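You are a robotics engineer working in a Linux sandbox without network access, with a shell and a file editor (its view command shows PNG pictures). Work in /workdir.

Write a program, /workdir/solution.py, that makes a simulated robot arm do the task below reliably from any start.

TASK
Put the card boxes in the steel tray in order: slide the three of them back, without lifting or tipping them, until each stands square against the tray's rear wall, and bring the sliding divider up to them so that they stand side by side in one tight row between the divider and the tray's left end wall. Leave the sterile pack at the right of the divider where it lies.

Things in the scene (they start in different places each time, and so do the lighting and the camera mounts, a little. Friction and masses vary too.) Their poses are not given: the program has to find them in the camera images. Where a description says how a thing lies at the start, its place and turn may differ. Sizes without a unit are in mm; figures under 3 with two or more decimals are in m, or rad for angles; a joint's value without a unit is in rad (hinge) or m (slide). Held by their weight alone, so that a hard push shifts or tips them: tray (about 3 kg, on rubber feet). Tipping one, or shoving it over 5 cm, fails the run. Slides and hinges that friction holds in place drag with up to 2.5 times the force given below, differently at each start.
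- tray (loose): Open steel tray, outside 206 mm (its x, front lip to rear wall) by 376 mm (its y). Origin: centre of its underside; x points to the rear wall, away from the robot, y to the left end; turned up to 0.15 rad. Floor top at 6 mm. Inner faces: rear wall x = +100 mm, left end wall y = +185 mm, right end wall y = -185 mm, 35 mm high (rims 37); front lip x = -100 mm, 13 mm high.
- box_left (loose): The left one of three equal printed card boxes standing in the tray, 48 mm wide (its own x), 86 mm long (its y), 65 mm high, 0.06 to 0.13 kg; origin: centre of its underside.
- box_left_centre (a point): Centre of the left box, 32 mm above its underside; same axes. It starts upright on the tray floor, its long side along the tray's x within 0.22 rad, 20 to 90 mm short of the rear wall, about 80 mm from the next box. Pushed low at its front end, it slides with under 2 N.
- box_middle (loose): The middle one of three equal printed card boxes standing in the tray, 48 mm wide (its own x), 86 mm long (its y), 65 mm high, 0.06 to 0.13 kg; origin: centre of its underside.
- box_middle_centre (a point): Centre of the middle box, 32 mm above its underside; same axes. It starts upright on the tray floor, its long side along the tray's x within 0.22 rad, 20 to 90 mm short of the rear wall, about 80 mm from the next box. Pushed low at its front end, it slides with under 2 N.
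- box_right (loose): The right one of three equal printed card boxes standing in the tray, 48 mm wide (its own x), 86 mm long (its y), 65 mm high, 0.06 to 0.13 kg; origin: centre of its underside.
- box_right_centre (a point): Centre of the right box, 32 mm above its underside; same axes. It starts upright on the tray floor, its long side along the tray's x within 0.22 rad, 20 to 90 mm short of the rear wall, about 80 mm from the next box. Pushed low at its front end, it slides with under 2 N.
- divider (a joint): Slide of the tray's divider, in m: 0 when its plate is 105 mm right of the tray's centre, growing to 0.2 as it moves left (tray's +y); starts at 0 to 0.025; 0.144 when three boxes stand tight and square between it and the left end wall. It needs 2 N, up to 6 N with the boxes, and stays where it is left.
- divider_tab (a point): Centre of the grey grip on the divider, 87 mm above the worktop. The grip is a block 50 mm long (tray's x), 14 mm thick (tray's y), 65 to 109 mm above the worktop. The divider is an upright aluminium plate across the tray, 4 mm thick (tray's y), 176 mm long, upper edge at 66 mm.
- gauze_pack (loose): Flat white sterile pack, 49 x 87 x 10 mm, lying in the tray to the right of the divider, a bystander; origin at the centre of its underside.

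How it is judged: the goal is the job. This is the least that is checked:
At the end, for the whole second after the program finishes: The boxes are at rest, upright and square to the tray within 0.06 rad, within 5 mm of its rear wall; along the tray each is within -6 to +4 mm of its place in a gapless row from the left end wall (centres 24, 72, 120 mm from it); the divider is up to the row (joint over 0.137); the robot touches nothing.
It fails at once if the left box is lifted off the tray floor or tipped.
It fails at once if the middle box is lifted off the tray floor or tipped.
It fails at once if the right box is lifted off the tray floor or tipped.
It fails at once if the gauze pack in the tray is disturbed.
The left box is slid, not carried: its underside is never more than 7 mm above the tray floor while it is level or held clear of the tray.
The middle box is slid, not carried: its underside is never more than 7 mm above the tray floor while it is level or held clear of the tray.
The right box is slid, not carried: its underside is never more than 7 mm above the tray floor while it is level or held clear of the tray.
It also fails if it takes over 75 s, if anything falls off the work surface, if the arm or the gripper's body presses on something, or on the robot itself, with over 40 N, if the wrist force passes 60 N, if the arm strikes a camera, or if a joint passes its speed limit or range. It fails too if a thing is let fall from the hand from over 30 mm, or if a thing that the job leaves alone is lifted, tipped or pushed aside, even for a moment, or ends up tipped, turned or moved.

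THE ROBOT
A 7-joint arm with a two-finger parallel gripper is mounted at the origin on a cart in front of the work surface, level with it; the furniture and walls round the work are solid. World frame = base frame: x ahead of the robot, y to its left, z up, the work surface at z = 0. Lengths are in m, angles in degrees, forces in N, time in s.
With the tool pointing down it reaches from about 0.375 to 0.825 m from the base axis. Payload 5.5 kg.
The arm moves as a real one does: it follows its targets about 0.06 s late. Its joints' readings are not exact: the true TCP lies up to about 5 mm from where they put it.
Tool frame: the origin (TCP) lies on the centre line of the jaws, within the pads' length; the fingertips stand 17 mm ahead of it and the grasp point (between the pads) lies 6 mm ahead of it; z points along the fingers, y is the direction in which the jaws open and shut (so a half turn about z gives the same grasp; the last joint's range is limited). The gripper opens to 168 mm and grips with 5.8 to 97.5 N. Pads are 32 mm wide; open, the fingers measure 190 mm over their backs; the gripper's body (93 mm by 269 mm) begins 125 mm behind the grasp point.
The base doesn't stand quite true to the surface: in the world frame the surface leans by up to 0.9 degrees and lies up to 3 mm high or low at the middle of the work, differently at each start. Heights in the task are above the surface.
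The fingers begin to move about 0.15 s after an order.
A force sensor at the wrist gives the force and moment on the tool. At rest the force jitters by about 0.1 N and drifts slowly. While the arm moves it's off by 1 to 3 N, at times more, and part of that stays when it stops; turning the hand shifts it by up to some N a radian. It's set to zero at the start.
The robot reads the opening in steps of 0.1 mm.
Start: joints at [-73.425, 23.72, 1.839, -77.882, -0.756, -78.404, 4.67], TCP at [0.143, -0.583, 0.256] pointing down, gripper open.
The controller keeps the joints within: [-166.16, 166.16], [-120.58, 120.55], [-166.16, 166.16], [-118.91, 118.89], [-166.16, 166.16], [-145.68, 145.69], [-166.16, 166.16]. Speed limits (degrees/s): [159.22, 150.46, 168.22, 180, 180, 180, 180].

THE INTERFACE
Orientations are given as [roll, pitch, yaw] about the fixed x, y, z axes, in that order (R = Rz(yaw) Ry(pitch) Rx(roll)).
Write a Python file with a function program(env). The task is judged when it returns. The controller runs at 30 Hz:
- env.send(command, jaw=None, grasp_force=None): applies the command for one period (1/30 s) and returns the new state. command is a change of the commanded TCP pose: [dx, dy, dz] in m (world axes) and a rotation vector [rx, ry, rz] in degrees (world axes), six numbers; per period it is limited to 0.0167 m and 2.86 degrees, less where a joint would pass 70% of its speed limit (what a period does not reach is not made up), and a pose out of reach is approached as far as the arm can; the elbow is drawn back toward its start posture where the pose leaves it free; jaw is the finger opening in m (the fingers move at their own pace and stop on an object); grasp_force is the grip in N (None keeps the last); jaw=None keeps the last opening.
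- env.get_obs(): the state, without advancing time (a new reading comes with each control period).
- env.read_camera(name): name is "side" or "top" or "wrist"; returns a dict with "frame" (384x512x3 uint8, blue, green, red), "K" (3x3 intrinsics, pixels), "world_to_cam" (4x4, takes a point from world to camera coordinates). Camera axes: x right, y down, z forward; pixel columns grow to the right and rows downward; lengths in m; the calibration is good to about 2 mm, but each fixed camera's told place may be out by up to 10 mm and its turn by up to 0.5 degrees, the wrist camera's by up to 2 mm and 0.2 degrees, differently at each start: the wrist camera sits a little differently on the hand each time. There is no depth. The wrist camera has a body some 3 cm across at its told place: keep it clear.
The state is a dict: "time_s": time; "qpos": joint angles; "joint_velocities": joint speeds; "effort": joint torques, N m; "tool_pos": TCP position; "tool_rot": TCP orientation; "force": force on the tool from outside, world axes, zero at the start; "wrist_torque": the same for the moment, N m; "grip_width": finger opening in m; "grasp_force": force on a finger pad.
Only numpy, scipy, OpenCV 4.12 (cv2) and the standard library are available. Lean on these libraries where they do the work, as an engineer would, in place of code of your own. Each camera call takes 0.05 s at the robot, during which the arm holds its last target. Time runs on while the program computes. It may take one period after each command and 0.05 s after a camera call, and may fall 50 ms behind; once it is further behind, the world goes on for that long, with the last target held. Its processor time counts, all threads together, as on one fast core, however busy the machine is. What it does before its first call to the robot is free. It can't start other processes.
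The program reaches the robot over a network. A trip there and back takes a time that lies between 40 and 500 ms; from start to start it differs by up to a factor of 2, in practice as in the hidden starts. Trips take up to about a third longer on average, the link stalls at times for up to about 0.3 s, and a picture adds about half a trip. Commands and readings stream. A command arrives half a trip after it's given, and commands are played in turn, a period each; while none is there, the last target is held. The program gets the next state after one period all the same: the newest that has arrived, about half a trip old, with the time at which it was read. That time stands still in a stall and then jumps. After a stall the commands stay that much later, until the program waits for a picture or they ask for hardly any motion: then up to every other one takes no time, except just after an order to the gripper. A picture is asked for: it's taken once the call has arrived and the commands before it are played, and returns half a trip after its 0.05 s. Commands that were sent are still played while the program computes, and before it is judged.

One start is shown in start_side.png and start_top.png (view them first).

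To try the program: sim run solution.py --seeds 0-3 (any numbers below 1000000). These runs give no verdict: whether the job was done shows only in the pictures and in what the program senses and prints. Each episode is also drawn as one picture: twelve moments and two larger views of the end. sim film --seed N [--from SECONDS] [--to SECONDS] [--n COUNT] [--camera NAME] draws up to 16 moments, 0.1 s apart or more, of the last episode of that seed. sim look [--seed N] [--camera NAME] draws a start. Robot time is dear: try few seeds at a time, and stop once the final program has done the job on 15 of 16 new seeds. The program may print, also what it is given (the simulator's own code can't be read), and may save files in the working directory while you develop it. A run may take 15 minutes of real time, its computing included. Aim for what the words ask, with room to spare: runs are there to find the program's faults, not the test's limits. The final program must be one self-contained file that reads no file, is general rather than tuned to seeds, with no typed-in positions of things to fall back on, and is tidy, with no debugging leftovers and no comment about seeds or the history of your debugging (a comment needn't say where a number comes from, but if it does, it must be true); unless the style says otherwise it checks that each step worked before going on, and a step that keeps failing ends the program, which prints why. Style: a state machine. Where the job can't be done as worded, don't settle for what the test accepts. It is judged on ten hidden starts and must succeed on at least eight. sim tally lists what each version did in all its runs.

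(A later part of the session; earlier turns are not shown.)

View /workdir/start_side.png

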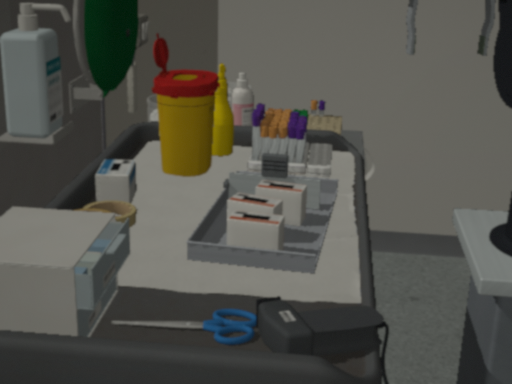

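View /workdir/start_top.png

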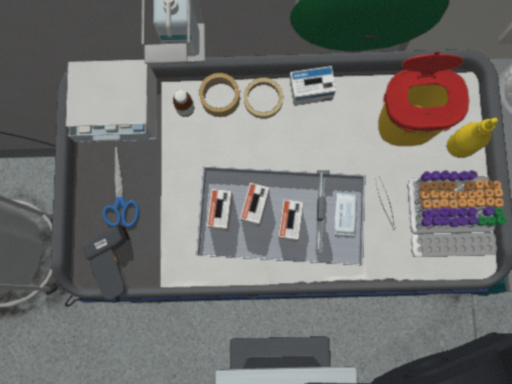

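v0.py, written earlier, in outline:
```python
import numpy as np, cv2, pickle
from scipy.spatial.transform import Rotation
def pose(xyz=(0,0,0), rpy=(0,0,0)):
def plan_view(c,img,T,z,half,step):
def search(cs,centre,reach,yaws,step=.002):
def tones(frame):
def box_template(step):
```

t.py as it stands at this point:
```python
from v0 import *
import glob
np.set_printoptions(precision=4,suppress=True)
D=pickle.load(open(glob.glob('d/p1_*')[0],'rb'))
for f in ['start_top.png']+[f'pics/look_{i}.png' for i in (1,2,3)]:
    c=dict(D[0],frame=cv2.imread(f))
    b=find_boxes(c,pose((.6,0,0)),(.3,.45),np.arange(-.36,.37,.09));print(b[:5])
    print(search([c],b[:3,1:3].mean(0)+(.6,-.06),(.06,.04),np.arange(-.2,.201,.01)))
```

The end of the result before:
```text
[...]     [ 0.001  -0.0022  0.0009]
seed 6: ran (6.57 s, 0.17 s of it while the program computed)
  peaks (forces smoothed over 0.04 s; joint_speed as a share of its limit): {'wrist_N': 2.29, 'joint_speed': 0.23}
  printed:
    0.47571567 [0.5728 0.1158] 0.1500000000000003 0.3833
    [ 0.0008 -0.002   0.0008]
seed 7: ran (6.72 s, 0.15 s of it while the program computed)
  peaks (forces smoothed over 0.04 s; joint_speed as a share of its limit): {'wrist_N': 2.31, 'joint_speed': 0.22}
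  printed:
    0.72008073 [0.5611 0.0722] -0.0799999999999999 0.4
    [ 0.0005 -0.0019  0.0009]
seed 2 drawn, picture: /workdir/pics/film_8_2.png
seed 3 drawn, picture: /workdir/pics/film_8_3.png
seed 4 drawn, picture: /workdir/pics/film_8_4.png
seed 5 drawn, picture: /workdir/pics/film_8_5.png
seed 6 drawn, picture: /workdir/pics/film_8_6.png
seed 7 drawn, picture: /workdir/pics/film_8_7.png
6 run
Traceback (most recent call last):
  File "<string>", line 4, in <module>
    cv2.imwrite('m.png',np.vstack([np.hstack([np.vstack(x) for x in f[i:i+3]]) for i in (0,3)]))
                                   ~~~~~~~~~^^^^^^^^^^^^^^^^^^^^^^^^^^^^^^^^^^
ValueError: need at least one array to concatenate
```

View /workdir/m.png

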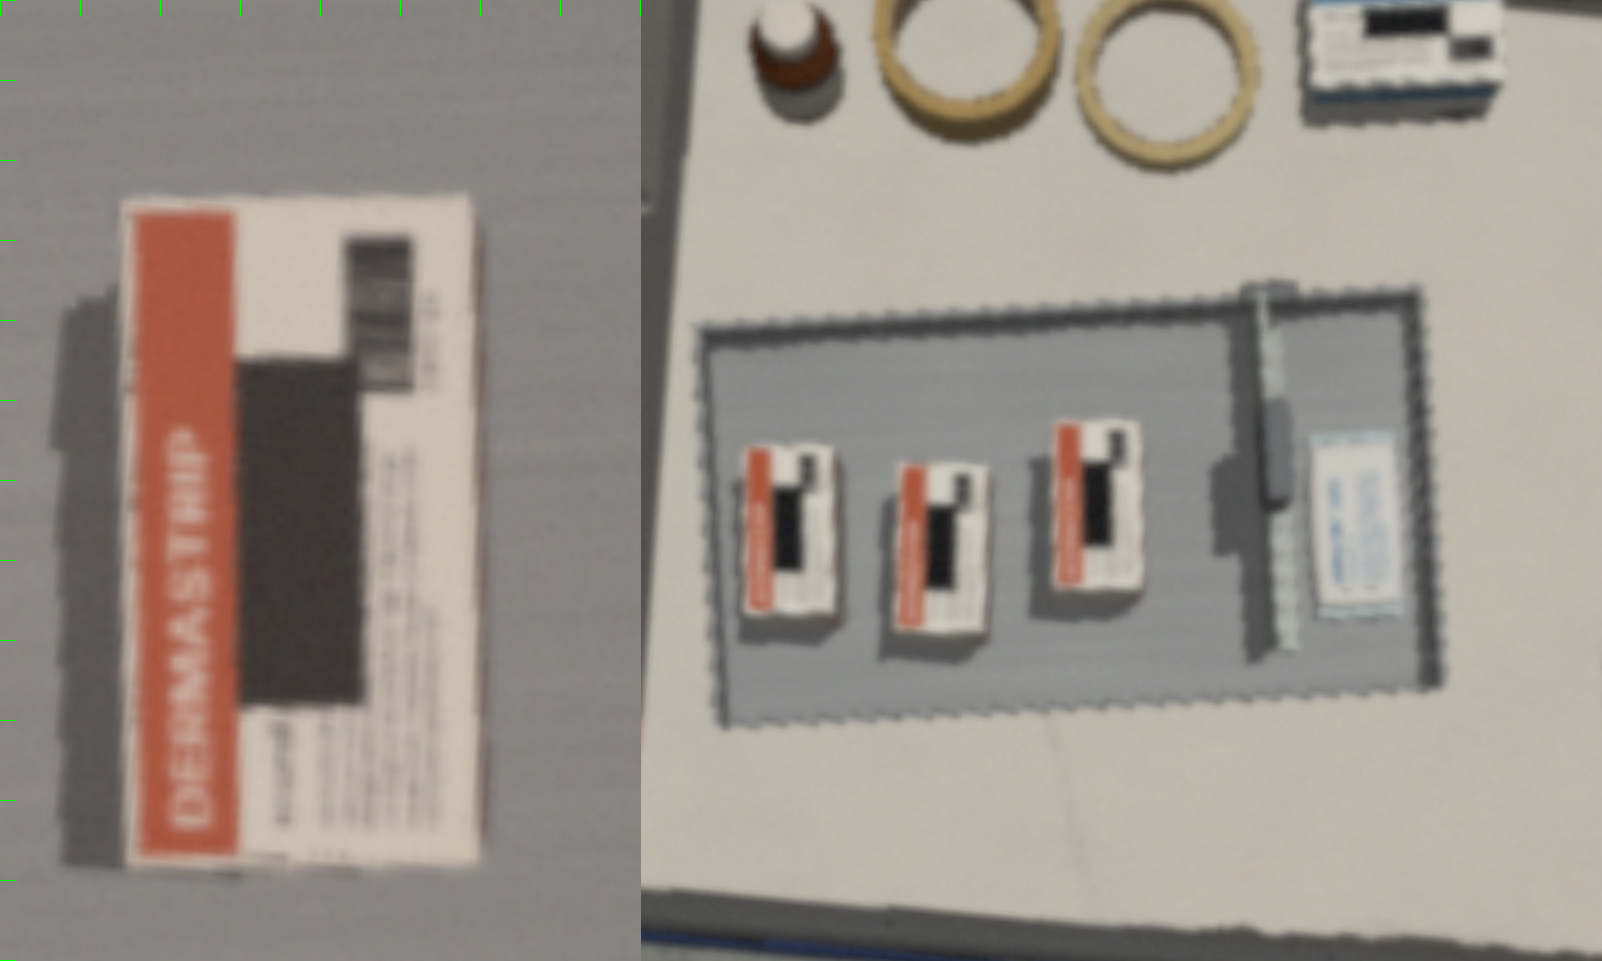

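```bash
cd /workdir; ls d; python3 -c "
import pickle,glob,cv2,numpy as np,os
f=[c['frame'][:260] for c in pickle.load(open(glob.glob('d/p2_*')[0],'rb'))[1:]]
cv2.imwrite('m.png',cv2.resize(np.vstack(f),None,fx=2.7,fy=2.7,interpolation=cv2.INTER_CUBIC))"
```

View /workdir/m.png

View /workdir/pics/film_8_6.png

```text
p0.pkl
p1_257290.pkl
p2_257290.pkl
```

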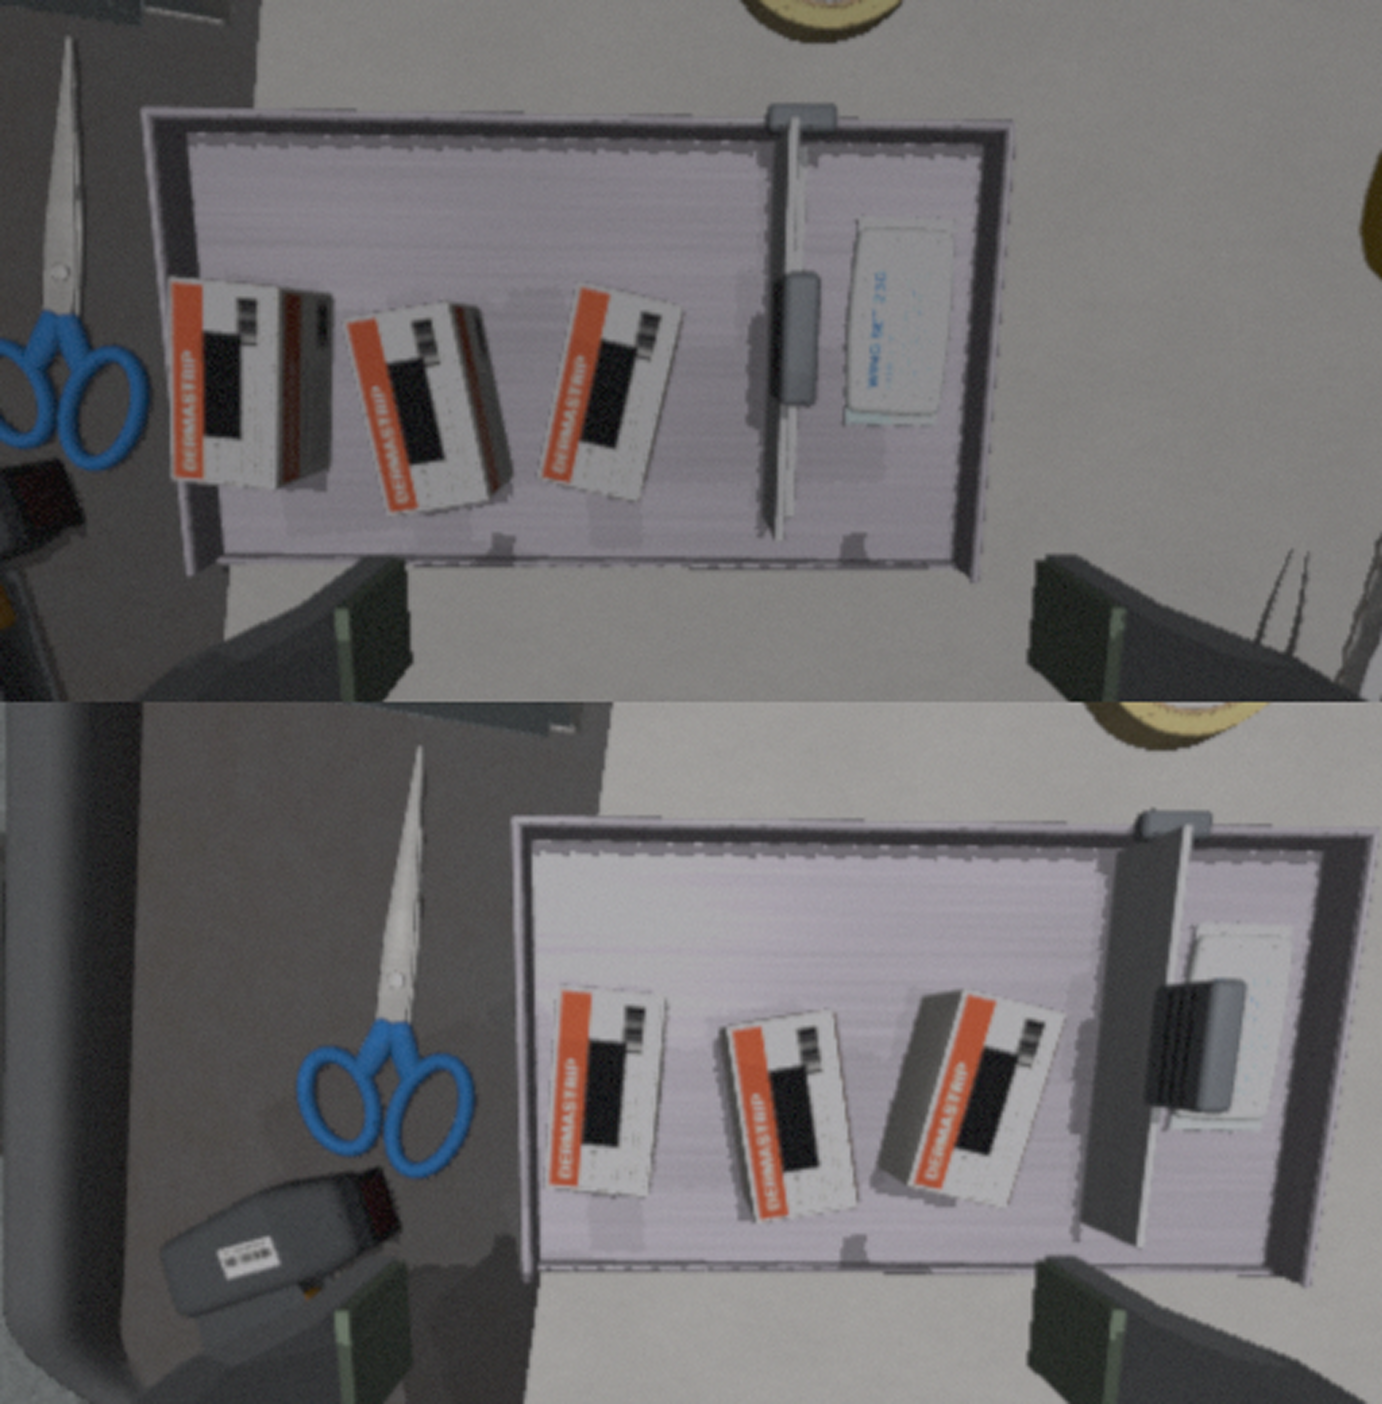

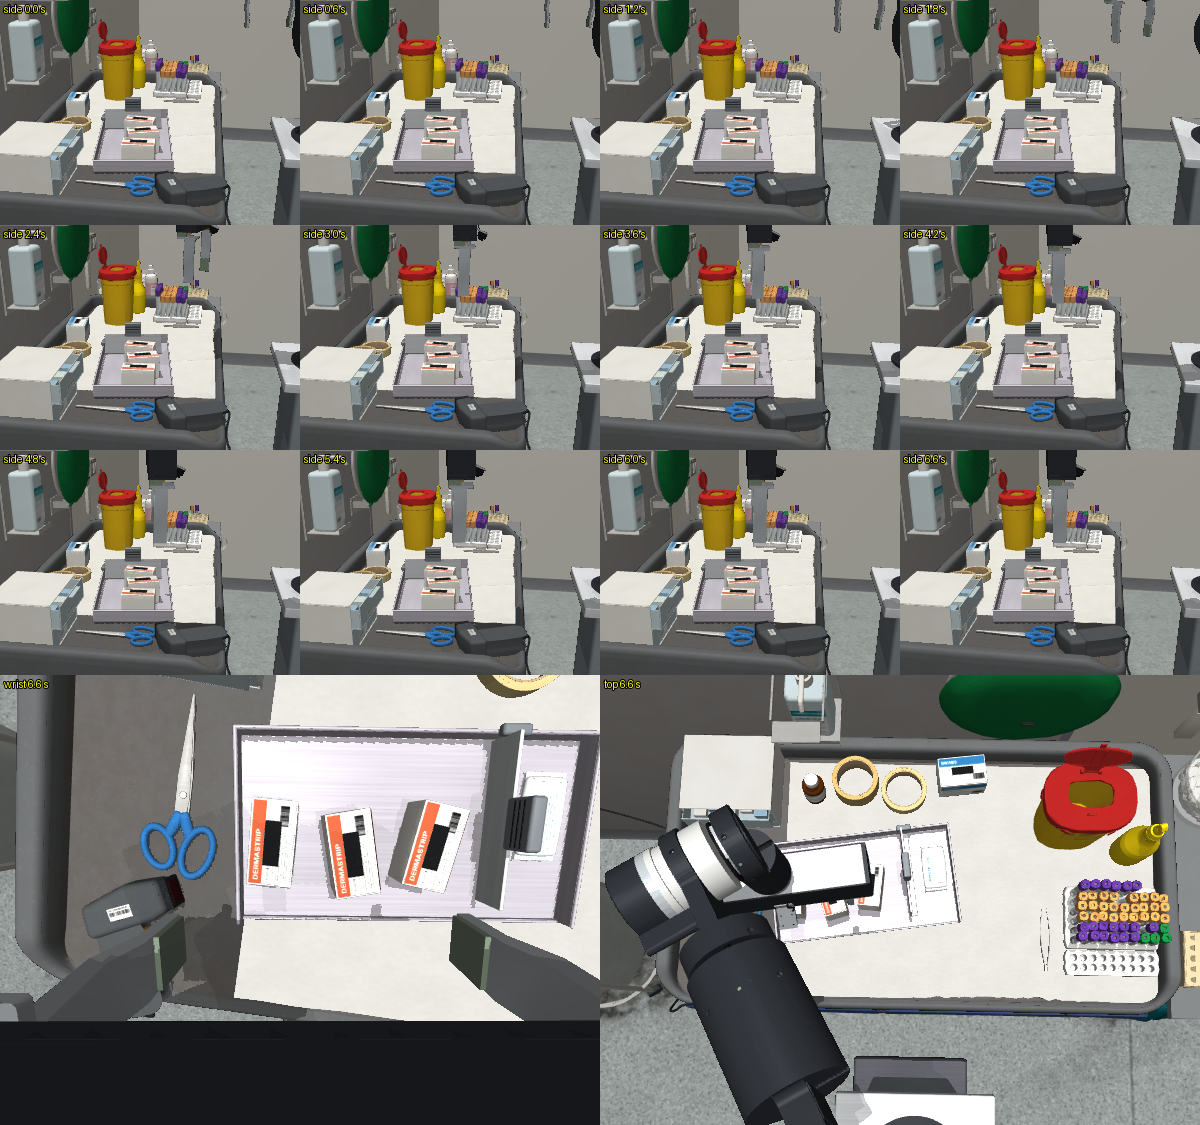

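```bash
cd /workdir; cat > kin.py <<'E'
from v0 import *
import glob
from scipy.optimize import least_squares
np.set_printoptions(precision=4,suppress=True)
O=[c['obs'] for g in glob.glob('d/p[12]_*') for c in pickle.load(open(g,'rb'))]
def fk(q,p):
    q=np.radians(q);Z=lambda a:pose(rpy=(0,0,a));Y=lambda a:pose(rpy=(0,a,0))
    return Z(q[0])@pose((0,0,p[0]))@Y(q[1])@Z(q[2])@pose((p[4],0,p[1]))@Y(-q[3])@pose((-p[4],0,p[2]))@Z(q[4])@Y(-q[5])@Z(q[6])@pose((0,0,p[3]))
for w in (1,1e-5):
  r=least_squares(lambda p:np.r_[np.concatenate([fk(o['qpos'],p)[:3,3]-o['tool_pos'] for o in O]),w*p[4],1e-3*(p[0]-.35)],[.35,.45,.42,.4,0])
  print(r.x,abs(r.fun).max())
  for q2 in range(0,30,4): print(fk([0,q2,0,-118.9,0,-(180-q2-118.9),0],r.x)[:3,3])
for o in O: print(o['qpos'],o['tool_pos'])
E
python3 kin.py
```

```text
[16.6981  0.554   0.4035 16.8747 -0.001 ] 0.047149357026178014
[0.3518 0.     0.1816]
[0.3759 0.     0.1562]
[0.3982 0.     0.1291]
[0.4186 0.     0.1006]
[0.4369 0.     0.0707]
[0.4531 0.     0.0396]
[0.4671 0.     0.0075]
[ 0.4788  0.     -0.0255]
[16.7408  0.5544  0.4047 16.9166 -0.0019] 0.047109986290614726
[0.3515 0.     0.1812]
[0.3755 0.     0.1559]
[0.3977 0.     0.1289]
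[0.418  0.     0.1004]
[0.4363 0.     0.0705]
[0.4524 0.     0.0395]
[0.4663 0.     0.0074]
[ 0.478   0.     -0.0256]
[-73.4247  23.7528   1.842  -77.908   -0.7518 -78.4034   4.6695] [ 0.1425 -0.5826  0.255 ]
[-73.425   23.7527   1.8418 -77.9083  -0.7524 -78.4036   4.6695] [ 0.1425 -0.5826  0.255 ]
[   0.5433    7.8441   12.1643 -103.9559   -1.8821  -68.347    13.2996] [0.47   0.049  0.2205]
[   0.5426    7.8436   12.1636 -103.9555   -1.8227  -68.3473   13.2887] [0.4699 0.0494 0.2204]
[   0.5157    7.8436   12.2666 -103.9555   -1.8058  -68.3475   13.2862] [0.47   0.0501 0.2204]
[   9.3243   13.1366    2.2569 -106.7741   -0.6213  -60.0437   11.8412] [0.47   0.0496 0.1603]
[   9.3242   13.1362    2.2565 -106.7741   -0.6215  -60.0438   11.8406] [0.47   0.0496 0.1603]
[   7.938    14.8314    3.8637 -109.3426   -1.1587  -55.9037  -77.6784] [0.4695 0.0495 0.1303]
[   7.9379   14.831     3.8635 -109.3413   -1.1591  -55.9038  -77.6798] [0.4696 0.0495 0.1303]
[-73.4247  23.7529   1.8418 -77.9084  -0.7522 -78.4035   4.6699] [ 0.1425 -0.5826  0.255 ]
[ -5.3477  11.564   19.7596 -96.5229  -4.2224 -72.5209   6.76  ] [0.5212 0.0559 0.241 ]
[ 14.9044  14.2681  16.3113 -93.0001  -4.2961 -73.2701  23.5356] [0.4979 0.2136 0.2408]
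```

```bash
cd /workdir; cat > kin.py <<'E'
from v0 import *
import glob
from scipy.optimize import least_squares
np.set_printoptions(precision=4,suppress=True)
O=[c['obs'] for g in glob.glob('d/p[12]_*') for c in pickle.load(open(g,'rb'))]
def fk(q,p):
    q=np.radians(q);Z=lambda a:pose(rpy=(0,0,a));Y=lambda a:pose(rpy=(0,a,0))
    return Z(q[0])@pose((p[4],p[5],p[0]))@Y(q[1])@Z(q[2])@pose((p[6],p[7],p[1]))@Y(-q[3])@pose((p[8],0,p[2]))@Z(q[4])@Y(-q[5])@pose((p[9],p[10],0))@Z(q[6])@pose((0,0,p[3]))
for w in (1e-2,1e-3):
  r=least_squares(lambda p:np.r_[np.concatenate([fk(o['qpos'],p)[:3,3]-o['tool_pos'] for o in O]),w*p[4:],1e-2*(p[0]-.35)],[.35,.45,.42,.4]+[0]*7)
  print(r.x,abs(r.fun[:36]).max())
  for q2 in range(0,30,4): print(fk([0,q2,0,-118.9,0,-(180-q2-118.9),0],r.x)[:3,3])
print([Rotation.from_matrix(fk(o['qpos'],r.x)[:3,:3]).as_euler('xyz',degrees=True) for o in O[::3]])
E
python3 kin.py
```

```text
[ 0.3498  0.4716  0.4137  0.4416  0.0001  0.0993 -0.     -0.0816  0.0002
 -0.0002 -0.0605] 3.740218106762505e-05
[ 0.3623 -0.0427  0.1796]
[ 0.3804 -0.0427  0.1537]
[ 0.3966 -0.0427  0.1266]
[ 0.4108 -0.0427  0.0984]
[ 0.4231 -0.0427  0.0693]
[ 0.4333 -0.0427  0.0394]
[ 0.4414 -0.0427  0.0089]
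[ 0.4474 -0.0427 -0.0221]
[ 0.349   0.472   0.4137  0.4414 -0.0001  0.0997 -0.     -0.0827  0.
 -0.0001 -0.0598] 1.5948647101304836e-05
[ 0.3622 -0.0427  0.1797]
[ 0.3803 -0.0427  0.1537]
[ 0.3965 -0.0427  0.1266]
[ 0.4108 -0.0427  0.0984]
[ 0.4231 -0.0427  0.0693]
[ 0.4334 -0.0427  0.0394]
[ 0.4415 -0.0427  0.0088]
[ 0.4475 -0.0427 -0.0222]
[array([179.9987,  -0.0525, 103.7436]), array([-179.963 ,    0.0468,  179.9787]), array([-179.9862,    0.0612,  179.9909]), array([179.9993,  -0.0532, 103.7431])]
```

```bash
cd /workdir; cat > vis.py <<'E'
"""Slide three card boxes to the rear wall of a tray and close the divider up to them.

The top camera finds the boxes roughly. A pair of wrist pictures then gives the
tray, the boxes and the divider by fitting their edges. The fingertips push each
box back until the wall is felt, and then move the divider by its grip until the
row is felt. A new pair of pictures checks the work and decides what comes next.

Lengths are in m and angles in rad. Places are in the tray's frame unless stated.
"""
from dataclasses import dataclass
from enum import Enum, auto

import cv2
import numpy as np
from scipy.ndimage import map_coordinates
from scipy.optimize import least_squares
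from scipy.spatial.transform import Rotation

# The tray and what is in it.
REAR_X, END_Y, WALL_Z = 0.100, 0.185, 0.035
BOX_LENGTH, BOX_WIDTH, BOX_TOP_Z = 0.086, 0.048, 0.071
BOX_HOME_X = REAR_X - BOX_LENGTH / 2
ROW_Y = END_Y - BOX_WIDTH * np.array([0.5, 1.5, 2.5])
DIVIDER_ZERO_Y, DIVIDER_CLOSED = -0.105, 0.144
PLATE_HALF, PLATE_TOP_Z = 0.002, 0.066
TAB_HALF, TAB_TOP_Z = 0.007, 0.109

# The print on a box's top, from its centre: a black window with a red band on its left.
WINDOW_X, WINDOW_Y = 0.0217, 0.0078
BAND_X, BAND_Y = 0.0403, 0.0205


class StepFailed(Exception):
    """A step did not have its effect; the message says why."""


# ---------------------------------------------------------------- geometry

def pose(xyz=(0, 0, 0), rpy=(0, 0, 0)):
    matrix = np.eye(4)
    matrix[:3, :3] = Rotation.from_euler("xyz", rpy).as_matrix()
    matrix[:3, 3] = xyz
    return matrix


def transform(matrix, points):
    return np.asarray(points) @ matrix[:3, :3].T + matrix[:3, 3]


@dataclass
class Scene:
    tray: np.ndarray    # x, y, z, roll, pitch, yaw in the world
    boxes: np.ndarray   # x, y, turn of the left, middle and right box
    divider: float      # the slide's joint value

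    @property
    def frame(self):
        return pose(self.tray[:3], self.tray[3:])

    def body_frames(self):
        """World poses of the tray, the divider and the three boxes."""
        tray = self.frame
        return [tray, tray @ pose((0, DIVIDER_ZERO_Y + self.divider, 0))] + [
            tray @ pose((x, y, 0), (0, 0, turn)) for x, y, turn in self.boxes]

    def to_vector(self):
        return np.r_[self.tray, self.boxes.ravel(), self.divider]

    @staticmethod
    def from_vector(vector):
        return Scene(vector[:6], vector[6:15].reshape(3, 3), vector[15])


# ---------------------------------------------------------------- vision

BRIGHTNESS, REDNESS = 0, 1
BODY_NAMES = ("tray", "divider", "left box", "middle box", "right box")
BOX_NAMES = BODY_NAMES[2:]


def tones(bgr):
    """Brightness and redness on a log scale, which takes out the strength of the light."""
    log = np.log(bgr.astype(np.float32) + 10)
    return np.dstack([log[..., 2], 2 * (log[..., 2] - log[..., 1])])


class View:
    """One picture with its calibration."""

    def __init__(self, reading):
        bgr = reading["frame"].astype(np.float32)
        self.tones = tones(bgr)
        self.channels = [cv2.GaussianBlur(c, (0, 0), 0.6)
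                         for c in (bgr[..., 2], bgr[..., 2] - bgr[..., 1])]
        self.projection = np.asarray(reading["K"]) @ np.asarray(reading["world_to_cam"])[:3]
        self.eye = np.linalg.inv(reading["world_to_cam"])[:3, 3]

    def project(self, points):
        pixels = transform(self.projection, points)
        return pixels[..., :2] / pixels[..., 2:]

    def sample(self, channel, pixels):
        return map_coordinates(self.channels[channel], [pixels[..., 1], pixels[..., 0]],
                               order=1, mode="nearest")

    def plan(self, frame, z, half, step):
        """The tones on a level plane of a frame: rows run along its x, columns along its y."""
        grid = np.array([[0, step, -half[0]], [step, 0, -half[1]], [0, 0, z], [0, 0, 1]])
        size = (round(2 * half[1] / step) + 1, round(2 * half[0] / step) + 1)
        return cv2.warpPerspective(self.tones, self.projection @ frame @ grid, size,
                                   flags=cv2.INTER_LINEAR | cv2.WARP_INVERSE_MAP,
                                   borderMode=cv2.BORDER_REPLICATE)


def find_boxes(view, frame, half, step=0.002):
    """Match the print of the box tops; returns x, y, turn in the frame, from left to right."""
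    nx, ny = round(BAND_X / step), round(BAND_Y / step)
    x, y = np.mgrid[-nx:nx + 1, -ny:ny + 1] * step
    top = np.full(x.shape + (3,), 200)
    top[y > WINDOW_Y + step / 2] = (70, 90, 175)
    top[(abs(x) < WINDOW_X) & (abs(y) < WINDOW_Y + step / 2)] = 55
    template = cv2.GaussianBlur(tones(top), (0, 0), 0.7)

    matches = []
    for turn in np.linspace(-0.42, 0.42, 13):
        turned = pose(rpy=(0, 0, turn))
        score = cv2.matchTemplate(view.plan(frame @ turned, BOX_TOP_Z, half, step),
                                  template, cv2.TM_CCOEFF_NORMED)
        for i, j in np.argwhere((score == cv2.dilate(score, np.ones((9, 9)))) & (score > 0.55)):
            centre = transform(turned, [(i + nx) * step - half[0], (j + ny) * step - half[1], 0])
            matches.append((score[i, j], centre[0], centre[1], turn))
    boxes = []
    for _, *box in sorted(matches, reverse=True):
        if all(0.8 * BOX_WIDTH < np.hypot(box[0] - other[0], box[1] - other[1]) < 1.5 * END_Y
               for other in boxes):
            boxes.append(box)
    if len(boxes) < 3:
        raise StepFailed(f"only {len(boxes)} of the three boxes were seen")
    return np.array(sorted(boxes[:3], key=lambda box: -box[1]))


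def find_tray(views, centre, reach=0.08, step=0.002):
    """Search round a world place for the three walls, dark inside their light rims."""
    nx, ny, n = round(REAR_X / step), round(END_Y / step), round(reach / step)
    half = ((n + nx) * step, (n + ny) * step)
    candidates = []
    for yaw in np.linspace(-0.2, 0.2, 33):
        frame = pose((*centre, 0), (0, 0, yaw))
        score = 0
        for view in views:
            plan = view.plan(frame, WALL_Z, half, step)[..., BRIGHTNESS]
            along_x, along_y = (np.tanh(slope / 0.2) for slope in np.gradient(plan))
            rear = cv2.blur(along_x.clip(0), (2 * ny + 1, 1))[2 * nx:, ny:-ny]
            left = cv2.blur(along_y.clip(0), (3, 2 * nx + 1))[nx:-nx, 2 * ny:]
            right = cv2.blur((-along_y).clip(0), (3, 2 * nx + 1))[nx:-nx, :-2 * ny]
            score = score + np.array([rear, left, right])
        score = score.prod(axis=0)
        i, j = np.unravel_index(score.argmax(), score.shape)
        place = transform(frame, [(i - n) * step, (j - n) * step, 0])
        candidates.append((score[i, j], *place, 0, 0, yaw))
    return np.array(max(candidates)[1:])


@dataclass
class Edge:
    """A straight edge of a body, across which a channel rises in the direction `rise`."""
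    body: int
    start: tuple
    end: tuple
    rise: tuple
    channel: int = BRIGHTNESS

    @property
    def points(self):
        length = np.linalg.norm(np.subtract(self.end, self.start))
        return np.linspace(self.start, self.end, max(4, round(length / 0.004)))


def visible_edges(scene, view):
    edges = [Edge(0, (REAR_X, -0.175, WALL_Z), (REAR_X, 0.175, WALL_Z), (1, 0, 0))]
    for side in (-1, 1):
        y = side * END_Y
        edges.append(Edge(0, (-0.09, y, WALL_Z), (0.09, y, WALL_Z), (0, side, 0)))

    # The divider shows its dark flank under its lighter top only when seen from one side.
    aside = transform(np.linalg.inv(scene.body_frames()[1]), view.eye)[1]
    if abs(aside) > 0.04:
        side = np.sign(aside)
        for x0, x1, half, z in ((-0.08, -0.035, PLATE_HALF, PLATE_TOP_Z),
                                (0.04, 0.08, PLATE_HALF, PLATE_TOP_Z),
                                (-0.02, 0.02, TAB_HALF, TAB_TOP_Z)):
            edges.append(Edge(1, (x0, side * half, z), (x1, side * half, z), (0, -side, 0)))

    z = BOX_TOP_Z
    for body in (2, 3, 4):
        edges += [Edge(body, (-0.036, BAND_Y, z), (0.036, BAND_Y, z), (0, -1, 0), REDNESS),
                  Edge(body, (-0.036, WINDOW_Y, z), (0.036, WINDOW_Y, z), (0, 1, 0), REDNESS),
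                  Edge(body, (-0.018, -WINDOW_Y, z), (0.014, -WINDOW_Y, z), (0, -1, 0))]
        for side in (-1, 1):
            band, window = side * BAND_X, side * WINDOW_X
            edges += [Edge(body, (band, 0.011, z), (band, 0.018, z), (-side, 0, 0), REDNESS),
                      Edge(body, (window, -0.003, z), (window, 0.005, z), (side, 0, 0))]
    return edges


def edge_slopes(view, frame, edge, offsets):
    """An edge's pixels, its normals in the picture, and the slope at offsets along them."""
    points = edge.points
    pixels = view.project(transform(frame, points))
    tangent = pixels[-1] - pixels[0]
    normal = np.array([-tangent[1], tangent[0]]) / np.linalg.norm(tangent)
    beyond = view.project(transform(frame, points[0] + 0.001 * np.array(edge.rise)))
    normal *= np.sign((beyond - pixels[0]) @ normal)
    probes = pixels[:, None] + offsets[:, None] * normal
    slopes = (view.sample(edge.channel, probes + normal / 2)
              - view.sample(edge.channel, probes - normal / 2))
    return pixels, normal, slopes


def find_divider(views, scene, low, high):
    """The joint value in a range at which the divider's edges show most strongly."""
    def strength(value):
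        trial = Scene(scene.tray, scene.boxes, value)
        frame = trial.body_frames()[1]
        return sum(np.tanh(edge_slopes(view, frame, edge, np.zeros(1))[2] / 15).sum()
                   for view in views for edge in visible_edges(trial, view) if edge.body == 1)
    return max(np.arange(low, high, 0.0015), key=strength)


def match_edges(views, scene, reach):
    """Pair points on the model's edges with the steepest rise within `reach` pixels."""
    offsets = np.arange(-reach, reach + 0.01, 0.1)
    frames = scene.body_frames()
    matches = []
    for view in views:
        for edge in visible_edges(scene, view):
            pixels, normal, slopes = edge_slopes(view, frames[edge.body], edge, offsets)
            best = slopes.argmax(axis=1)
            found = (slopes.max(axis=1) > 4) & (best > 0) & (best < len(offsets) - 1)
            matches.append((view, edge.body, edge.points[found], normal,
                            (pixels @ normal + offsets[best])[found]))
    return matches


def edge_errors(scene, matches):
    frames = scene.body_frames()
    return np.concatenate([view.project(transform(frames[body], points)) @ normal - seen
                           for view, body, points, normal, seen in matches])


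def fit_scene(views, scene):
    """Refine a rough scene until its edges lie on those in the pictures."""
    def residuals(vector, matches):
        trial = Scene.from_vector(vector)
        nearly_level = trial.tray[2:5] / (0.01, 0.01, 0.01)
        return np.r_[edge_errors(trial, matches), nearly_level]

    for reach in (5, 3, 2):
        matches = match_edges(views, scene, reach)
        scene = Scene.from_vector(least_squares(
            residuals, scene.to_vector(), args=(matches,), loss="soft_l1", f_scale=0.4,
            x_scale="jac", max_nfev=10).x)

    close = abs(edge_errors(scene, matches)) < 1
    bodies = np.concatenate([[body] * len(points) for _, body, points, _, _ in matches])
    for body, needed in enumerate((120, 12, 40, 40, 40)):
        if close[bodies == body].sum() < needed:
            raise StepFailed(f"the {BODY_NAMES[body]} was not seen clearly")
    return scene
E
cat > t.py <<'E'
from vis import *
import glob,pickle,time
np.set_printoptions(precision=4,suppress=True)
def report(V,s):
    M=match_edges(V,s,2)
    for v in V:
      for b in range(5): print(b,' '.join('%d:%.2f'%(len(m[2]),-np.median(edge_errors(s,[m])) if len(m[2]) else 9) for m in M if m[0] is v and m[1]==b))
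if __name__=='__main__':
  for g in sorted(glob.glob('d/p[12]_*')):
    D=pickle.load(open(g,'rb')); t=time.time()
    b=find_boxes(View(D[0]),pose((.6,0,0)),(.3,.45))
    V=[View(c) for c in D if c['name']=='wrist'][:2]
    tr=find_tray(V,b[:,:2].mean(0)+(.6,-.06)); s=Scene(tr,None,0)
    s.boxes=find_boxes(V[-1],s.frame,(.17,.22)); s.divider=find_divider(V,s,-.01,.04);print(s,time.time()-t)
    s=fit_scene(V,s);print(s,time.time()-t); report(V,s)
E
python3 t.py
```

```text
Scene(tray=array([0.5514, 0.0697, 0.    , 0.    , 0.    , 0.125 ]), boxes=array([[-0.0103,  0.1391, -0.07  ],
       [-0.0236,  0.0638, -0.07  ],
       [-0.0051, -0.0157, -0.07  ]]), divider=np.float64(0.0019999999999999966)) 0.39632177352905273
Scene(tray=array([ 0.5534,  0.0698,  0.0068, -0.0254,  0.0431,  0.1188]), boxes=array([[-0.0161,  0.137 , -0.0133],
       [-0.0285,  0.0612, -0.058 ],
       [-0.0106, -0.0166, -0.0304]]), divider=np.float64(0.0025605692638075205)) 0.6907978057861328
0 69:0.10 45:0.50 39:0.30
1 10:-0.00 10:-0.30 8:1.45
2 18:-0.25 18:0.30 8:-0.40 4:0.60 4:-0.10 4:0.10 4:-0.25
3 18:-0.00 18:0.40 8:-0.30 4:1.05 4:-0.40 4:0.85 4:-0.65
4 18:0.25 18:0.35 8:-0.35 4:0.90 4:-0.25 4:0.80 4:-0.35
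0 42:-0.05 45:-0.20 39:0.10
1 10:-0.30 10:-0.55 10:0.95
2 18:0.45 18:-0.05 8:0.35 4:0.90 4:-0.05 4:0.35 4:-0.45
3 18:0.45 18:0.10 8:0.10 4:1.15 4:-0.55 4:0.50 4:-0.50
4 18:0.55 18:0.20 8:-0.15 4:1.40 4:-0.60 4:0.90 4:-0.30
Scene(tray=array([0.5724, 0.116 , 0.    , 0.    , 0.    , 0.1375]), boxes=array([[-0.0137,  0.1473, -0.07  ],
       [-0.0234,  0.0654,  0.14  ],
       [-0.0155, -0.0151, -0.21  ]]), divider=np.float64(0.015499999999999995)) 0.3830595016479492
Scene(tray=array([0.5718, 0.116 , 0.0038, 0.0038, 0.0103, 0.1361]), boxes=array([[-0.0125,  0.1471, -0.0833],
       [-0.0223,  0.067 ,  0.1747],
       [-0.0142, -0.0138, -0.2174]]), divider=np.float64(0.016515725103325666)) 0.6192591190338135
0 87:0.90 45:0.30 25:0.50
1 10:0.25 10:0.35 10:0.65
2 18:0.20 18:0.20 8:-0.30 4:0.70 4:-0.80 4:-0.80 4:0.65
3 18:0.40 18:-0.15 8:0.15 4:0.75 4:-0.70 4:-0.65 4:0.70
4 18:0.20 18:0.10 8:-0.00 4:0.85 4:-0.90 4:-0.90 4:0.85
0 84:-0.80 45:-0.00 45:0.20
1 10:-0.30 10:-0.60 9:-0.60
2 18:0.20 18:0.15 8:-0.05 4:-0.65 4:0.60 4:0.70 4:-0.90
3 18:-0.10 18:0.40 8:-0.35 4:-0.45 4:0.85 4:0.55 4:-0.80
4 18:0.15 18:0.25 8:-0.20 4:-0.80 4:0.80 4:0.80 4:-0.85
```

```bash
cd /workdir; cat > t2.py <<'E'
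from t import *
np.set_printoptions(precision=1,linewidth=200)
for g in sorted(glob.glob('d/p[12]_*')):
    D=pickle.load(open(g,'rb'))
    b=find_boxes(View(D[0]),pose((.6,0,0)),(.3,.45))
    VV=[View(c) for c in D if c['name']=='wrist'][:2]
    tr=find_tray(VV,b[:,:2].mean(0)+(.6,-.06)); s0=Scene(tr,None,0)
    s0.boxes=find_boxes(VV[-1],s0.frame,(.17,.22)); s0.divider=find_divider(VV,s0,-.01,.04)
    for v in VV:
        s=fit_scene([v],s0); print(s.to_vector()*1000, v.eye*1000)
        for m in match_edges([v],s,2)[:3]:
            e=edge_errors(s,[m]); print('   ',np.array([np.median(x) for x in np.array_split(e,9)]))
E
python3 t2.py
```

```text
[553.3  69.2   8.9  -1.7  11.7 128.7 -12.6 137.3 -37.  -25.6  63.2 -74.8  -8.4 -14.2 -41.8   4.6] [546.5  58.9 441. ]
    [ 0.1  0.2 -0.   0.   0.1 -0.  -0.1  0.  -0.1]
    [-0.2 -0.1 -0.3 -0.1  0.1 -0.2 -0.1  0.1  0.1]
    [ 0.2  0.  -0.1  0.  -0.2 -0.3 -0.2  0.1  0. ]
Traceback (most recent call last):
  File "/workdir/t2.py", line 10, in <module>
    s=fit_scene([v],s0); print(s.to_vector()*1000, v.eye*1000)
  File "/workdir/vis.py", line 268, in fit_scene
    raise StepFailed(f"the {BODY_NAMES[body]} was not seen clearly")
vis.StepFailed: the tray was not seen clearly
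```

```bash
cd /workdir; python3 - <<'E'
s=open('vis.py').read()
s=s.replace("""    divider: float      # the slide's joint value
""","""    divider: float      # the slide's joint value
    twist: float = 0.0  # error of the wrist camera's told turn about its axis
""")
s=s.replace("self.boxes.ravel(), self.divider]","self.boxes.ravel(), self.divider, self.twist]").replace("reshape(3, 3), vector[15])","reshape(3, 3), *vector[15:])")
s=s.replace("""    def project(self, points):
        pixels = transform(self.projection, points)
        return pixels[..., :2] / pixels[..., 2:]
""","""    def project(self, points, twist):
        rays = transform(self.projection, points)
        pixels = rays[..., :2] / rays[..., 2:]
        return pixels + (pixels - self.centre)[..., ::-1] * (-twist, twist)
""").replace("""        self.eye =""","""        self.centre = np.asarray(reading["K"])[:2, 2]
        self.eye =""")
s=s.replace("def edge_slopes(view, frame, edge, offsets)","def edge_slopes(view, scene, edge, offsets)").replace("""    points = edge.points
    pixels = view.project(transform(frame, points))""","""    frame, points = scene.body_frames[edge.body], edge.points
    pixels = view.project(transform(frame, points), scene.twist)""").replace("np.array(edge.rise)))","np.array(edge.rise)), scene.twist)")
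s=s.replace("        frame = trial.body_frames()[1]\n","").replace("edge_slopes(view, frame, edge, np","edge_slopes(view, trial, edge, np").replace("edge_slopes(view, frames[edge.body],","edge_slopes(view, scene,").replace("    frames = scene.body_frames()\n","")
s=s.replace("""    return np.concatenate([view.project(transform(frames[body], points)) @ normal - seen
                           for view""","""    return np.concatenate([
        view.project(transform(scene.body_frames[body], points), scene.twist) @ normal - seen
        for view""").replace("body_frames()[1]","body_frames[1]").replace("    def body_frames","    @cached_property\n    def body_frames").replace("    @property\n    def frame","    @cached_property\n    def frame").replace("from enum import Enum, auto\n","from enum import Enum, auto\nfrom functools import cached_property\n")
s=s.replace("""        nearly_level = trial.tray[2:5] / (0.01, 0.01, 0.01)
        return np.r_[edge_errors(trial, matches), nearly_level]""","""        small = np.r_[trial.tray[3:5], trial.twist]
        return np.r_[edge_errors(trial, matches), np.repeat(small / 0.03, 20)]""")
s=s.replace("from dataclasses","from collections import Counter\nfrom dataclasses").replace("import Rotation","import Rotation, Slerp").replace("from scipy.ndimage","from scipy.interpolate import interp1d\nfrom scipy.ndimage")
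s=s.replace('''

class StepFailed''','''
# The robot.
PERIOD = 1 / 30
TIP_AHEAD, FINGER_HALF = 0.017, 0.016
SHOULDER = np.array([0, 0, 0.35])
WRIST_TO_TIP = 0.458
FOLDED_REACH = 0.470    # shoulder to wrist, with the elbow a little short of its limit

# How the work is done. Heights are those of the fingertips.
VIEW_PLACES = ((-0.06, -0.05, 0.21), (-0.06, 0.12, 0.21))
PUSH_Z, OVER_BOXES_Z = 0.024, 0.090
TAB_Z, OVER_TAB_Z = 0.083, 0.130
PUSH_JAW, TAB_JAW = 0.018, 0.036
PUSH_LEAN = -0.05       # the fingertips lead, so that they meet the box low down
TRAVEL_SPEED, DESCENT_SPEED, SLIDE_SPEED, CREEP_SPEED = 0.30, 0.09, 0.05, 0.005
CREEP_RANGE = 0.005     # a stop is felt for from this far before its place
SEAT_FORCE, CLOSE_FORCE = 5.0, 4.0
BUMP_FORCE, DIVIDER_JAM_FORCE = 10.0, 20.0

# What counts as done, and when to give up.
GAP_TOLERANCE, TURN_TOLERANCE, ROW_TOLERANCE = 0.002, 0.03, 0.002
MAX_TRIES = 4
TIME_LIMIT = 75.0


class StepFailed''')
s+='''

# ---------------------------------------------------------------- motion

def hand_pose(tray, tip, lean=0.0):
    """The TCP's world pose that puts the fingertips at a place, jaws along the tray's y.

    A positive lean moves the wrist away from the robot. Near the base the hand
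    leans as much more than asked as the elbow's range makes necessary.
    """
    for angle in np.arange(lean, 0.4, 0.002):
        tips = tray @ pose(tip, (np.pi, angle, 0))
        if np.linalg.norm(transform(tips, (0, 0, -WRIST_TO_TIP)) - SHOULDER) > FOLDED_REACH:
            return tips @ pose((0, 0, -TIP_AHEAD))
    raise StepFailed("a place in the tray is too near the robot's base")


class Arm:
    """Smooth and force-guarded moves on top of the controller's increments."""

    def __init__(self, env):
        self.env = env
        self.obs = env.get_obs()
        self.target = self.measured
        self.jaw = None
        self.force_zero = np.zeros(3)

    @property
    def measured(self):
        return pose(self.obs["tool_pos"], np.radians(self.obs["tool_rot"]))

    @property
    def force(self):
        return self.obs["force"] - self.force_zero

    def command(self, target):
        turn = Rotation.from_matrix(target[:3, :3] @ self.target[:3, :3].T)
        change = np.r_[target[:3, 3] - self.target[:3, 3], turn.as_rotvec(degrees=True)]
        self.obs = self.env.send(change, jaw=self.jaw)
        self.target, self.jaw = target, None

    def settle(self):
        """Wait until the readings show the arm at rest on its target, and zero the force."""
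        calm = []
        for _ in range(round(2 / PERIOD)):
            self.command(self.target)
            off = np.linalg.norm(self.obs["tool_pos"] - self.target[:3, 3])
            if off < 0.003 and np.abs(self.obs["joint_velocities"]).max() < 3:
                calm.append(self.obs["force"])
            if len(calm) == 3:
                self.force_zero = np.mean(calm, axis=0)
                return
        self.target = self.measured
        raise StepFailed(f"the arm did not settle on its target ({off * 1000:.0f} mm off)")

    def move(self, waypoints, speed, max_force=np.inf):
        """Glide through poses at a mean speed; stops and returns False if the force is passed."""
        poses = np.array([self.target, *waypoints])
        turns = Rotation.from_matrix(poses[:, :3, :3])
        legs = np.maximum(np.linalg.norm(np.diff(poses[:, :3, 3], axis=0), axis=1),
                          0.3 * (turns[1:] * turns[:-1].inv()).magnitude()) + 1e-6
        knots = np.r_[0, np.cumsum(legs)]
        place_at = interp1d(knots / knots[-1], poses[:, :3, 3], axis=0)
        turn_at = Slerp(knots / knots[-1], turns)
        duration = max(knots[-1] / speed, 2 * np.sqrt(knots[-1]))
        for phase in np.linspace(0, np.pi, int(np.ceil(duration / PERIOD)) + 1)[1:]:
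            share = (1 - np.cos(phase)) / 2
            self.command(pose(place_at(share), turn_at(share).as_euler("xyz")))
            if np.linalg.norm(self.force) > max_force:
                return False
        return True

    def creep(self, direction, distance, force):
        """Inch along a world direction; returns True as soon as it is resisted by the force."""
        step, stale = CREEP_SPEED * PERIOD, 0
        while distance > 0:
            read_at = self.obs["time_s"]
            advance = step if stale < 2 else 0    # stand still while the link stalls
            self.command(pose(direction * advance) @ self.target)
            distance -= advance
            stale = stale + 1 if self.obs["time_s"] == read_at else 0
            if -self.force @ direction > force:
                return True
        return False

    def shift(self, offset, speed=TRAVEL_SPEED):
        self.move([pose(offset) @ self.target], speed)

    def look(self, camera):
        view = View(self.env.read_camera(camera))
        self.obs = self.env.get_obs()
        return view


# ---------------------------------------------------------------- the job

class State(Enum):
    LOCATE = auto()
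    SURVEY = auto()
    DECIDE = auto()
    PUSH_BOX = auto()
    CLOSE_DIVIDER = auto()
    DONE = auto()
    FAILED = auto()


class Job:
    """The state machine. Each state's method does its step and returns the next state."""

    def __init__(self, env):
        self.arm = Arm(env)
        self.scene = None
        self.boxes_to_push = []
        self.divider_range = (-0.008, 0.033)
        self.tries = Counter()
        self.failures = Counter()

    def run(self):
        steps = {State.LOCATE: self.locate, State.SURVEY: self.survey,
                 State.DECIDE: self.decide, State.PUSH_BOX: self.push_box,
                 State.CLOSE_DIVIDER: self.close_divider}
        state = State.LOCATE
        while state in steps:
            try:
                state = steps[state]()
            except StepFailed as failure:
                state = self.recover(state, failure)

    def say(self, text):
        print(f"{self.arm.obs['time_s']:5.1f} s  {text}")

    def give_up(self, reason):
        self.say(f"FAILED: {reason}")
        return State.FAILED

    def recover(self, state, failure):
        self.failures[state] += 1
        if self.failures[state] >= MAX_TRIES:
            return self.give_up(f"{state.name} keeps failing: {failure}")
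        self.say(f"{state.name}: {failure}; looking again")
        return State.LOCATE if state is State.LOCATE else State.SURVEY

    @property
    def tip(self):
        """The fingertips' commanded place."""
        return transform(np.linalg.inv(self.scene.frame) @ self.arm.target, (0, 0, TIP_AHEAD))

    def rise(self, height):
        self.arm.shift((0, 0, max(0, height - self.tip[2])))

    def descend(self, goal, drop, jaw):
        """Set the jaws, travel to above a pose and come straight down on it."""
        arm = self.arm
        arm.jaw = jaw
        arm.move([pose((0, 0, drop)) @ goal], TRAVEL_SPEED)
        arm.settle()
        if abs(arm.obs["grip_width"] - jaw) > 0.003:
            raise StepFailed("the jaws did not reach their opening")
        if not arm.move([goal], DESCENT_SPEED, BUMP_FORCE):
            raise StepFailed("the fingers met something on the way down")
        arm.settle()

    def locate(self):
        """Find the tray roughly, by the boxes in it, with the top camera."""
        view = self.arm.look("top")
        middle_of_reach = pose((0.6, 0, 0))
        boxes = find_boxes(view, middle_of_reach, (0.3, 0.45))
        centre = transform(middle_of_reach, (*boxes[1:, :2].mean(axis=0), 0))
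        self.scene = Scene(np.r_[centre, 0, 0, 0], np.zeros((3, 3)), 0.0)
        return State.SURVEY

    def survey(self):
        """Measure everything from two wrist pictures, the nearer viewpoint first."""
        arm, views = self.arm, []
        arm.jaw = PUSH_JAW
        for place in sorted(VIEW_PLACES, key=lambda place: abs(place[1] - self.tip[1])):
            arm.move([hand_pose(self.scene.frame, place)], TRAVEL_SPEED)
            arm.settle()
            views.append(arm.look("wrist"))
        tray = find_tray(views, self.scene.tray[:2])
        boxes = find_boxes(max(views, key=lambda view: view.eye[1]),
                           pose(tray[:3], tray[3:]), (0.2, 0.24))
        divider = find_divider(views, Scene(tray, boxes, 0.0), *self.divider_range)
        self.scene = fit_scene(views, Scene(tray, boxes, divider))
        return State.DECIDE

    def decide(self):
        """Compare the scene with the goal and choose the next step."""
        x, y, turns = self.scene.boxes.T
        gaps, slack = BOX_HOME_X - x, np.r_[ROW_Y - y, DIVIDER_CLOSED - self.scene.divider]
        self.say(f"boxes {np.round(gaps * 1000, 1)} mm from the wall, turned {turns.round(3)} rad; "
                 f"boxes and divider {np.round(slack * 1000, 1)} mm short of a tight row")
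        astray = np.flatnonzero((gaps > GAP_TOLERANCE) | (abs(turns) > TURN_TOLERANCE))
        # The foremost box goes first, so the fingers never come down beside another.
        self.boxes_to_push = sorted(astray, key=lambda index: x[index])
        if self.boxes_to_push:
            state, names = State.PUSH_BOX, [BOX_NAMES[index] for index in astray]
        elif slack.max() > ROW_TOLERANCE:
            state, names = State.CLOSE_DIVIDER, ["divider"]
        else:
            self.say("DONE: the boxes stand in a tight row against the rear wall")
            return State.DONE
        self.tries.update(names)
        for name in names:
            if self.tries[name] > MAX_TRIES:
                return self.give_up(f"the {name} is not in place after {MAX_TRIES} tries")
        return state

    def push_box(self):
        """Push a box to the rear wall with both fingertips on its front end."""
        arm, tray = self.arm, self.scene.frame
        index = self.boxes_to_push.pop(0)
        x, y, turn = self.scene.boxes[index]
        backward = tray[:3, 0]

        touch_x = x - BOX_LENGTH / 2 - BOX_WIDTH / 2 * abs(np.sin(turn)) - FINGER_HALF
        creep_x = REAR_X - BOX_LENGTH - FINGER_HALF - CREEP_RANGE
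        front_y = y - BOX_LENGTH / 2 * np.sin(turn)

        def push_pose(tip_x):
            # Steering the front end into line with the centre squares the box early.
            tip_y = np.interp(tip_x, (touch_x, touch_x + 0.02), (front_y, y))
            return hand_pose(tray, (tip_x, tip_y, PUSH_Z), PUSH_LEAN)

        start_x = touch_x - 0.010
        overhang = max(0, -push_pose(start_x)[:3, 2] @ backward) * (BOX_TOP_Z - PUSH_Z)
        start_x -= 1.2 * overhang
        try:
            self.descend(push_pose(start_x), OVER_BOXES_Z - PUSH_Z, PUSH_JAW)
            path = [push_pose(tip_x) for tip_x in np.linspace(start_x, creep_x, 16)[1:]]
            slid = arm.move(path, SLIDE_SPEED, BUMP_FORCE)
            seated = slid and arm.creep(backward, 3 * CREEP_RANGE, SEAT_FORCE)
            arm.shift(-0.008 * backward)
            if not seated:
                raise StepFailed(f"the {BOX_NAMES[index]} " + (
                    "was not felt to meet the wall" if slid else "stuck on its way"))
        except StepFailed:
            self.rise(OVER_TAB_Z)
            raise
        self.rise(OVER_BOXES_Z if self.boxes_to_push else OVER_TAB_Z)
        return State.PUSH_BOX if self.boxes_to_push else State.SURVEY

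    def close_divider(self):
        """Straddle the grip loosely and push it left until the row resists."""
        arm, tray = self.arm, self.scene.frame
        leftward = tray[:3, 1]
        play = TAB_JAW / 2 - TAB_HALF

        def tab_pose(joint):
            return hand_pose(tray, (0, DIVIDER_ZERO_Y + joint, TAB_Z))

        try:
            self.descend(tab_pose(self.scene.divider), OVER_TAB_Z - TAB_Z, TAB_JAW)
            slid = arm.move([tab_pose(DIVIDER_CLOSED + play - CREEP_RANGE)],
                            SLIDE_SPEED, DIVIDER_JAM_FORCE)
            drag = -arm.force @ leftward
            closed = slid and arm.creep(leftward, 3 * CREEP_RANGE, drag + CLOSE_FORCE)
            reached = max(self.scene.divider, self.tip[1] - play - DIVIDER_ZERO_Y)
            self.divider_range = (reached - 0.02, reached + 0.01)
            arm.shift(-play * leftward)
        finally:
            self.rise(OVER_TAB_Z)
        if not closed:
            raise StepFailed("the divider " + (
                "was not felt to meet the row" if slid else "stuck on its way"))
        return State.SURVEY


def program(env):
    Job(env).run()
'''
open('solution.py','w').write(s)
E
cat > wrap.txt <<'E'


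def program(env):
    import pickle
    L={'obs':[],'pics':[],'scenes':[],'marks':[]}
    class W:
        def get_obs(s): return env.get_obs()
        def send(s,c,**k):
            o=env.send(c,**k); L['obs'].append((o,job.arm.target.copy(),job.arm.force_zero)); return o
        def read_camera(s,n):
            c=env.read_camera(n); L['pics'].append(dict(c,name=n,obs=env.get_obs())); return c
    job=Job(W())
    cr,de=job.arm.creep,job.decide
    def creep(d,*a):
        i=len(L['obs']); r=cr(d,*a); L['marks'].append((i,len(L['obs']),d,job.scene.frame,r)); return r
    def decide():
        L['scenes'].append(job.scene.to_vector()); print('     tray',(job.scene.tray*1000).round(1),round(job.scene.twist,4)); return de()
    job.arm.creep,job.decide=creep,decide
    try: job.run()
    finally:
        n='d/r_%04d.pkl'%(abs(L['pics'][0]['world_to_cam'][0,3])*1e7%1e4); print(n)
        pickle.dump(L,open(n,'wb'))
E
cat > go.sh <<'E'
cat solution.py wrap.txt > dev.py; sim run dev.py --seeds $1
E
cat > an.py <<'E'
from solution import *
import pickle,sys
np.set_printoptions(precision=1,suppress=True,linewidth=200)
L=pickle.load(open(sys.argv[1],'rb'))
for i,j,d,T,r in L['marks']:
    print('creep',r); Ti=np.linalg.inv(T)
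    for k in [*range(i-70,i,7),*range(i,j+16,2)]:
        o,t,z=L['obs'][k]; m=pose(o['tool_pos'],np.radians(o['tool_rot']))
        print('%.2f'%o['time_s'],'*' if i<=k<j else ' ',transform(Ti@t,(0,0,.017))*1000,transform(Ti@m,(0,0,.017))*1000,Ti[:3,:3]@(o['force']-z),round(o['qpos'][3],1))
E
sed -i 's/from vis/from solution/' t.py; python3 t.py | grep -A3 Scene; sh go.sh 1
```

```text
Scene(tray=array([0.5514, 0.0697, 0.    , 0.    , 0.    , 0.125 ]), boxes=array([[-0.0103,  0.1391, -0.07  ],
       [-0.0236,  0.0638, -0.07  ],
       [-0.0051, -0.0157, -0.07  ]]), divider=np.float64(0.0019999999999999966), twist=0.0) 0.4011554718017578
Scene(tray=array([ 0.5535,  0.0693,  0.0073, -0.0133,  0.0249,  0.1226]), boxes=array([[-0.0142,  0.1373, -0.0269],
       [-0.0269,  0.0623, -0.0678],
       [-0.0093, -0.0153, -0.0361]]), divider=np.float64(0.0036511638472885937), twist=np.float64(-0.001696677194323457)) 0.7381572723388672
0 69:0.20 45:0.40 38:0.90
--
Scene(tray=array([0.5724, 0.116 , 0.    , 0.    , 0.    , 0.1375]), boxes=array([[-0.0137,  0.1473, -0.07  ],
       [-0.0234,  0.0654,  0.14  ],
       [-0.0155, -0.0151, -0.21  ]]), divider=np.float64(0.015499999999999995), twist=0.0) 0.3374967575073242
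Scene(tray=array([0.5722, 0.1169, 0.0037, 0.0076, 0.0064, 0.1471]), boxes=array([[-0.0123,  0.1473, -0.0842],
       [-0.0222,  0.0672,  0.1722],
       [-0.0139, -0.0137, -0.2136]]), divider=np.float64(0.01665311804147922), twist=np.float64(0.011025837963670803)) 0.6383984088897705
0 87:0.10 45:0.40 26:0.65
seed 1: ran (68.17 s, 2.38 s of it while the program computed)
  peaks (forces smoothed over 0.04 s; joint_speed as a share of its limit): {'wrist_N': 13.42, 'joint_speed': 0.27}
  printed:
      4.8 s  SURVEY: the arm did not settle on its target (1 mm off); looking again
         tray [555.2  75.4  -1.5   8.8   8.9 141.4] 0.012
      8.9 s  boxes [71.9 85.2 67.7] mm from the wall, turned [-0.04  -0.075 -0.041] rad; boxes and divider [ 23.6  51.5  83.  145.9] mm short of a tight row
         tray [ 5.553e+02  7.100e+01 -3.000e-01  5.100e+00  2.270e+01  1.412e+02] 0.011
     27.4 s  boxes [5.5 5.5 5.5] mm from the wall, turned [0.015 0.01  0.011] rad; boxes and divider [ 20.6  47.2  78.9 141.3] mm short of a tight row
         tray [554.7  71.4   1.4   3.4  53.2 141.1] 0.0116
     40.4 s  boxes [7.  7.  7.1] mm from the wall, turned [0.025 0.009 0.005] rad; boxes and divider [ 21.1  47.5  79.5 141.7] mm short of a tight row
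         tray [553.9  74.    1.9  -4.1  48.6 143.2] 0.0111
     53.5 s  boxes [5.7 6.  6.3] mm from the wall, turned [0.012 0.008 0.004] rad; boxes and divider [ 24.4  50.9  82.7 145. ] mm short of a tight row
         tray [554.6  74.1   1.3  -3.2  37.4 138.2] 0.0119
     66.3 s  boxes [6.6 6.5 6.3] mm from the wall, turned [0.015 0.014 0.014] rad; boxes and divider [ 24.   50.6  82.3 144. ] mm short of a tight row
     66.3 s  FAILED: the left box is not in place after 4 tries
    d/r_2899.pkl
seed 1 drawn, picture: /workdir/pics/film_9_1.png
1 run
```

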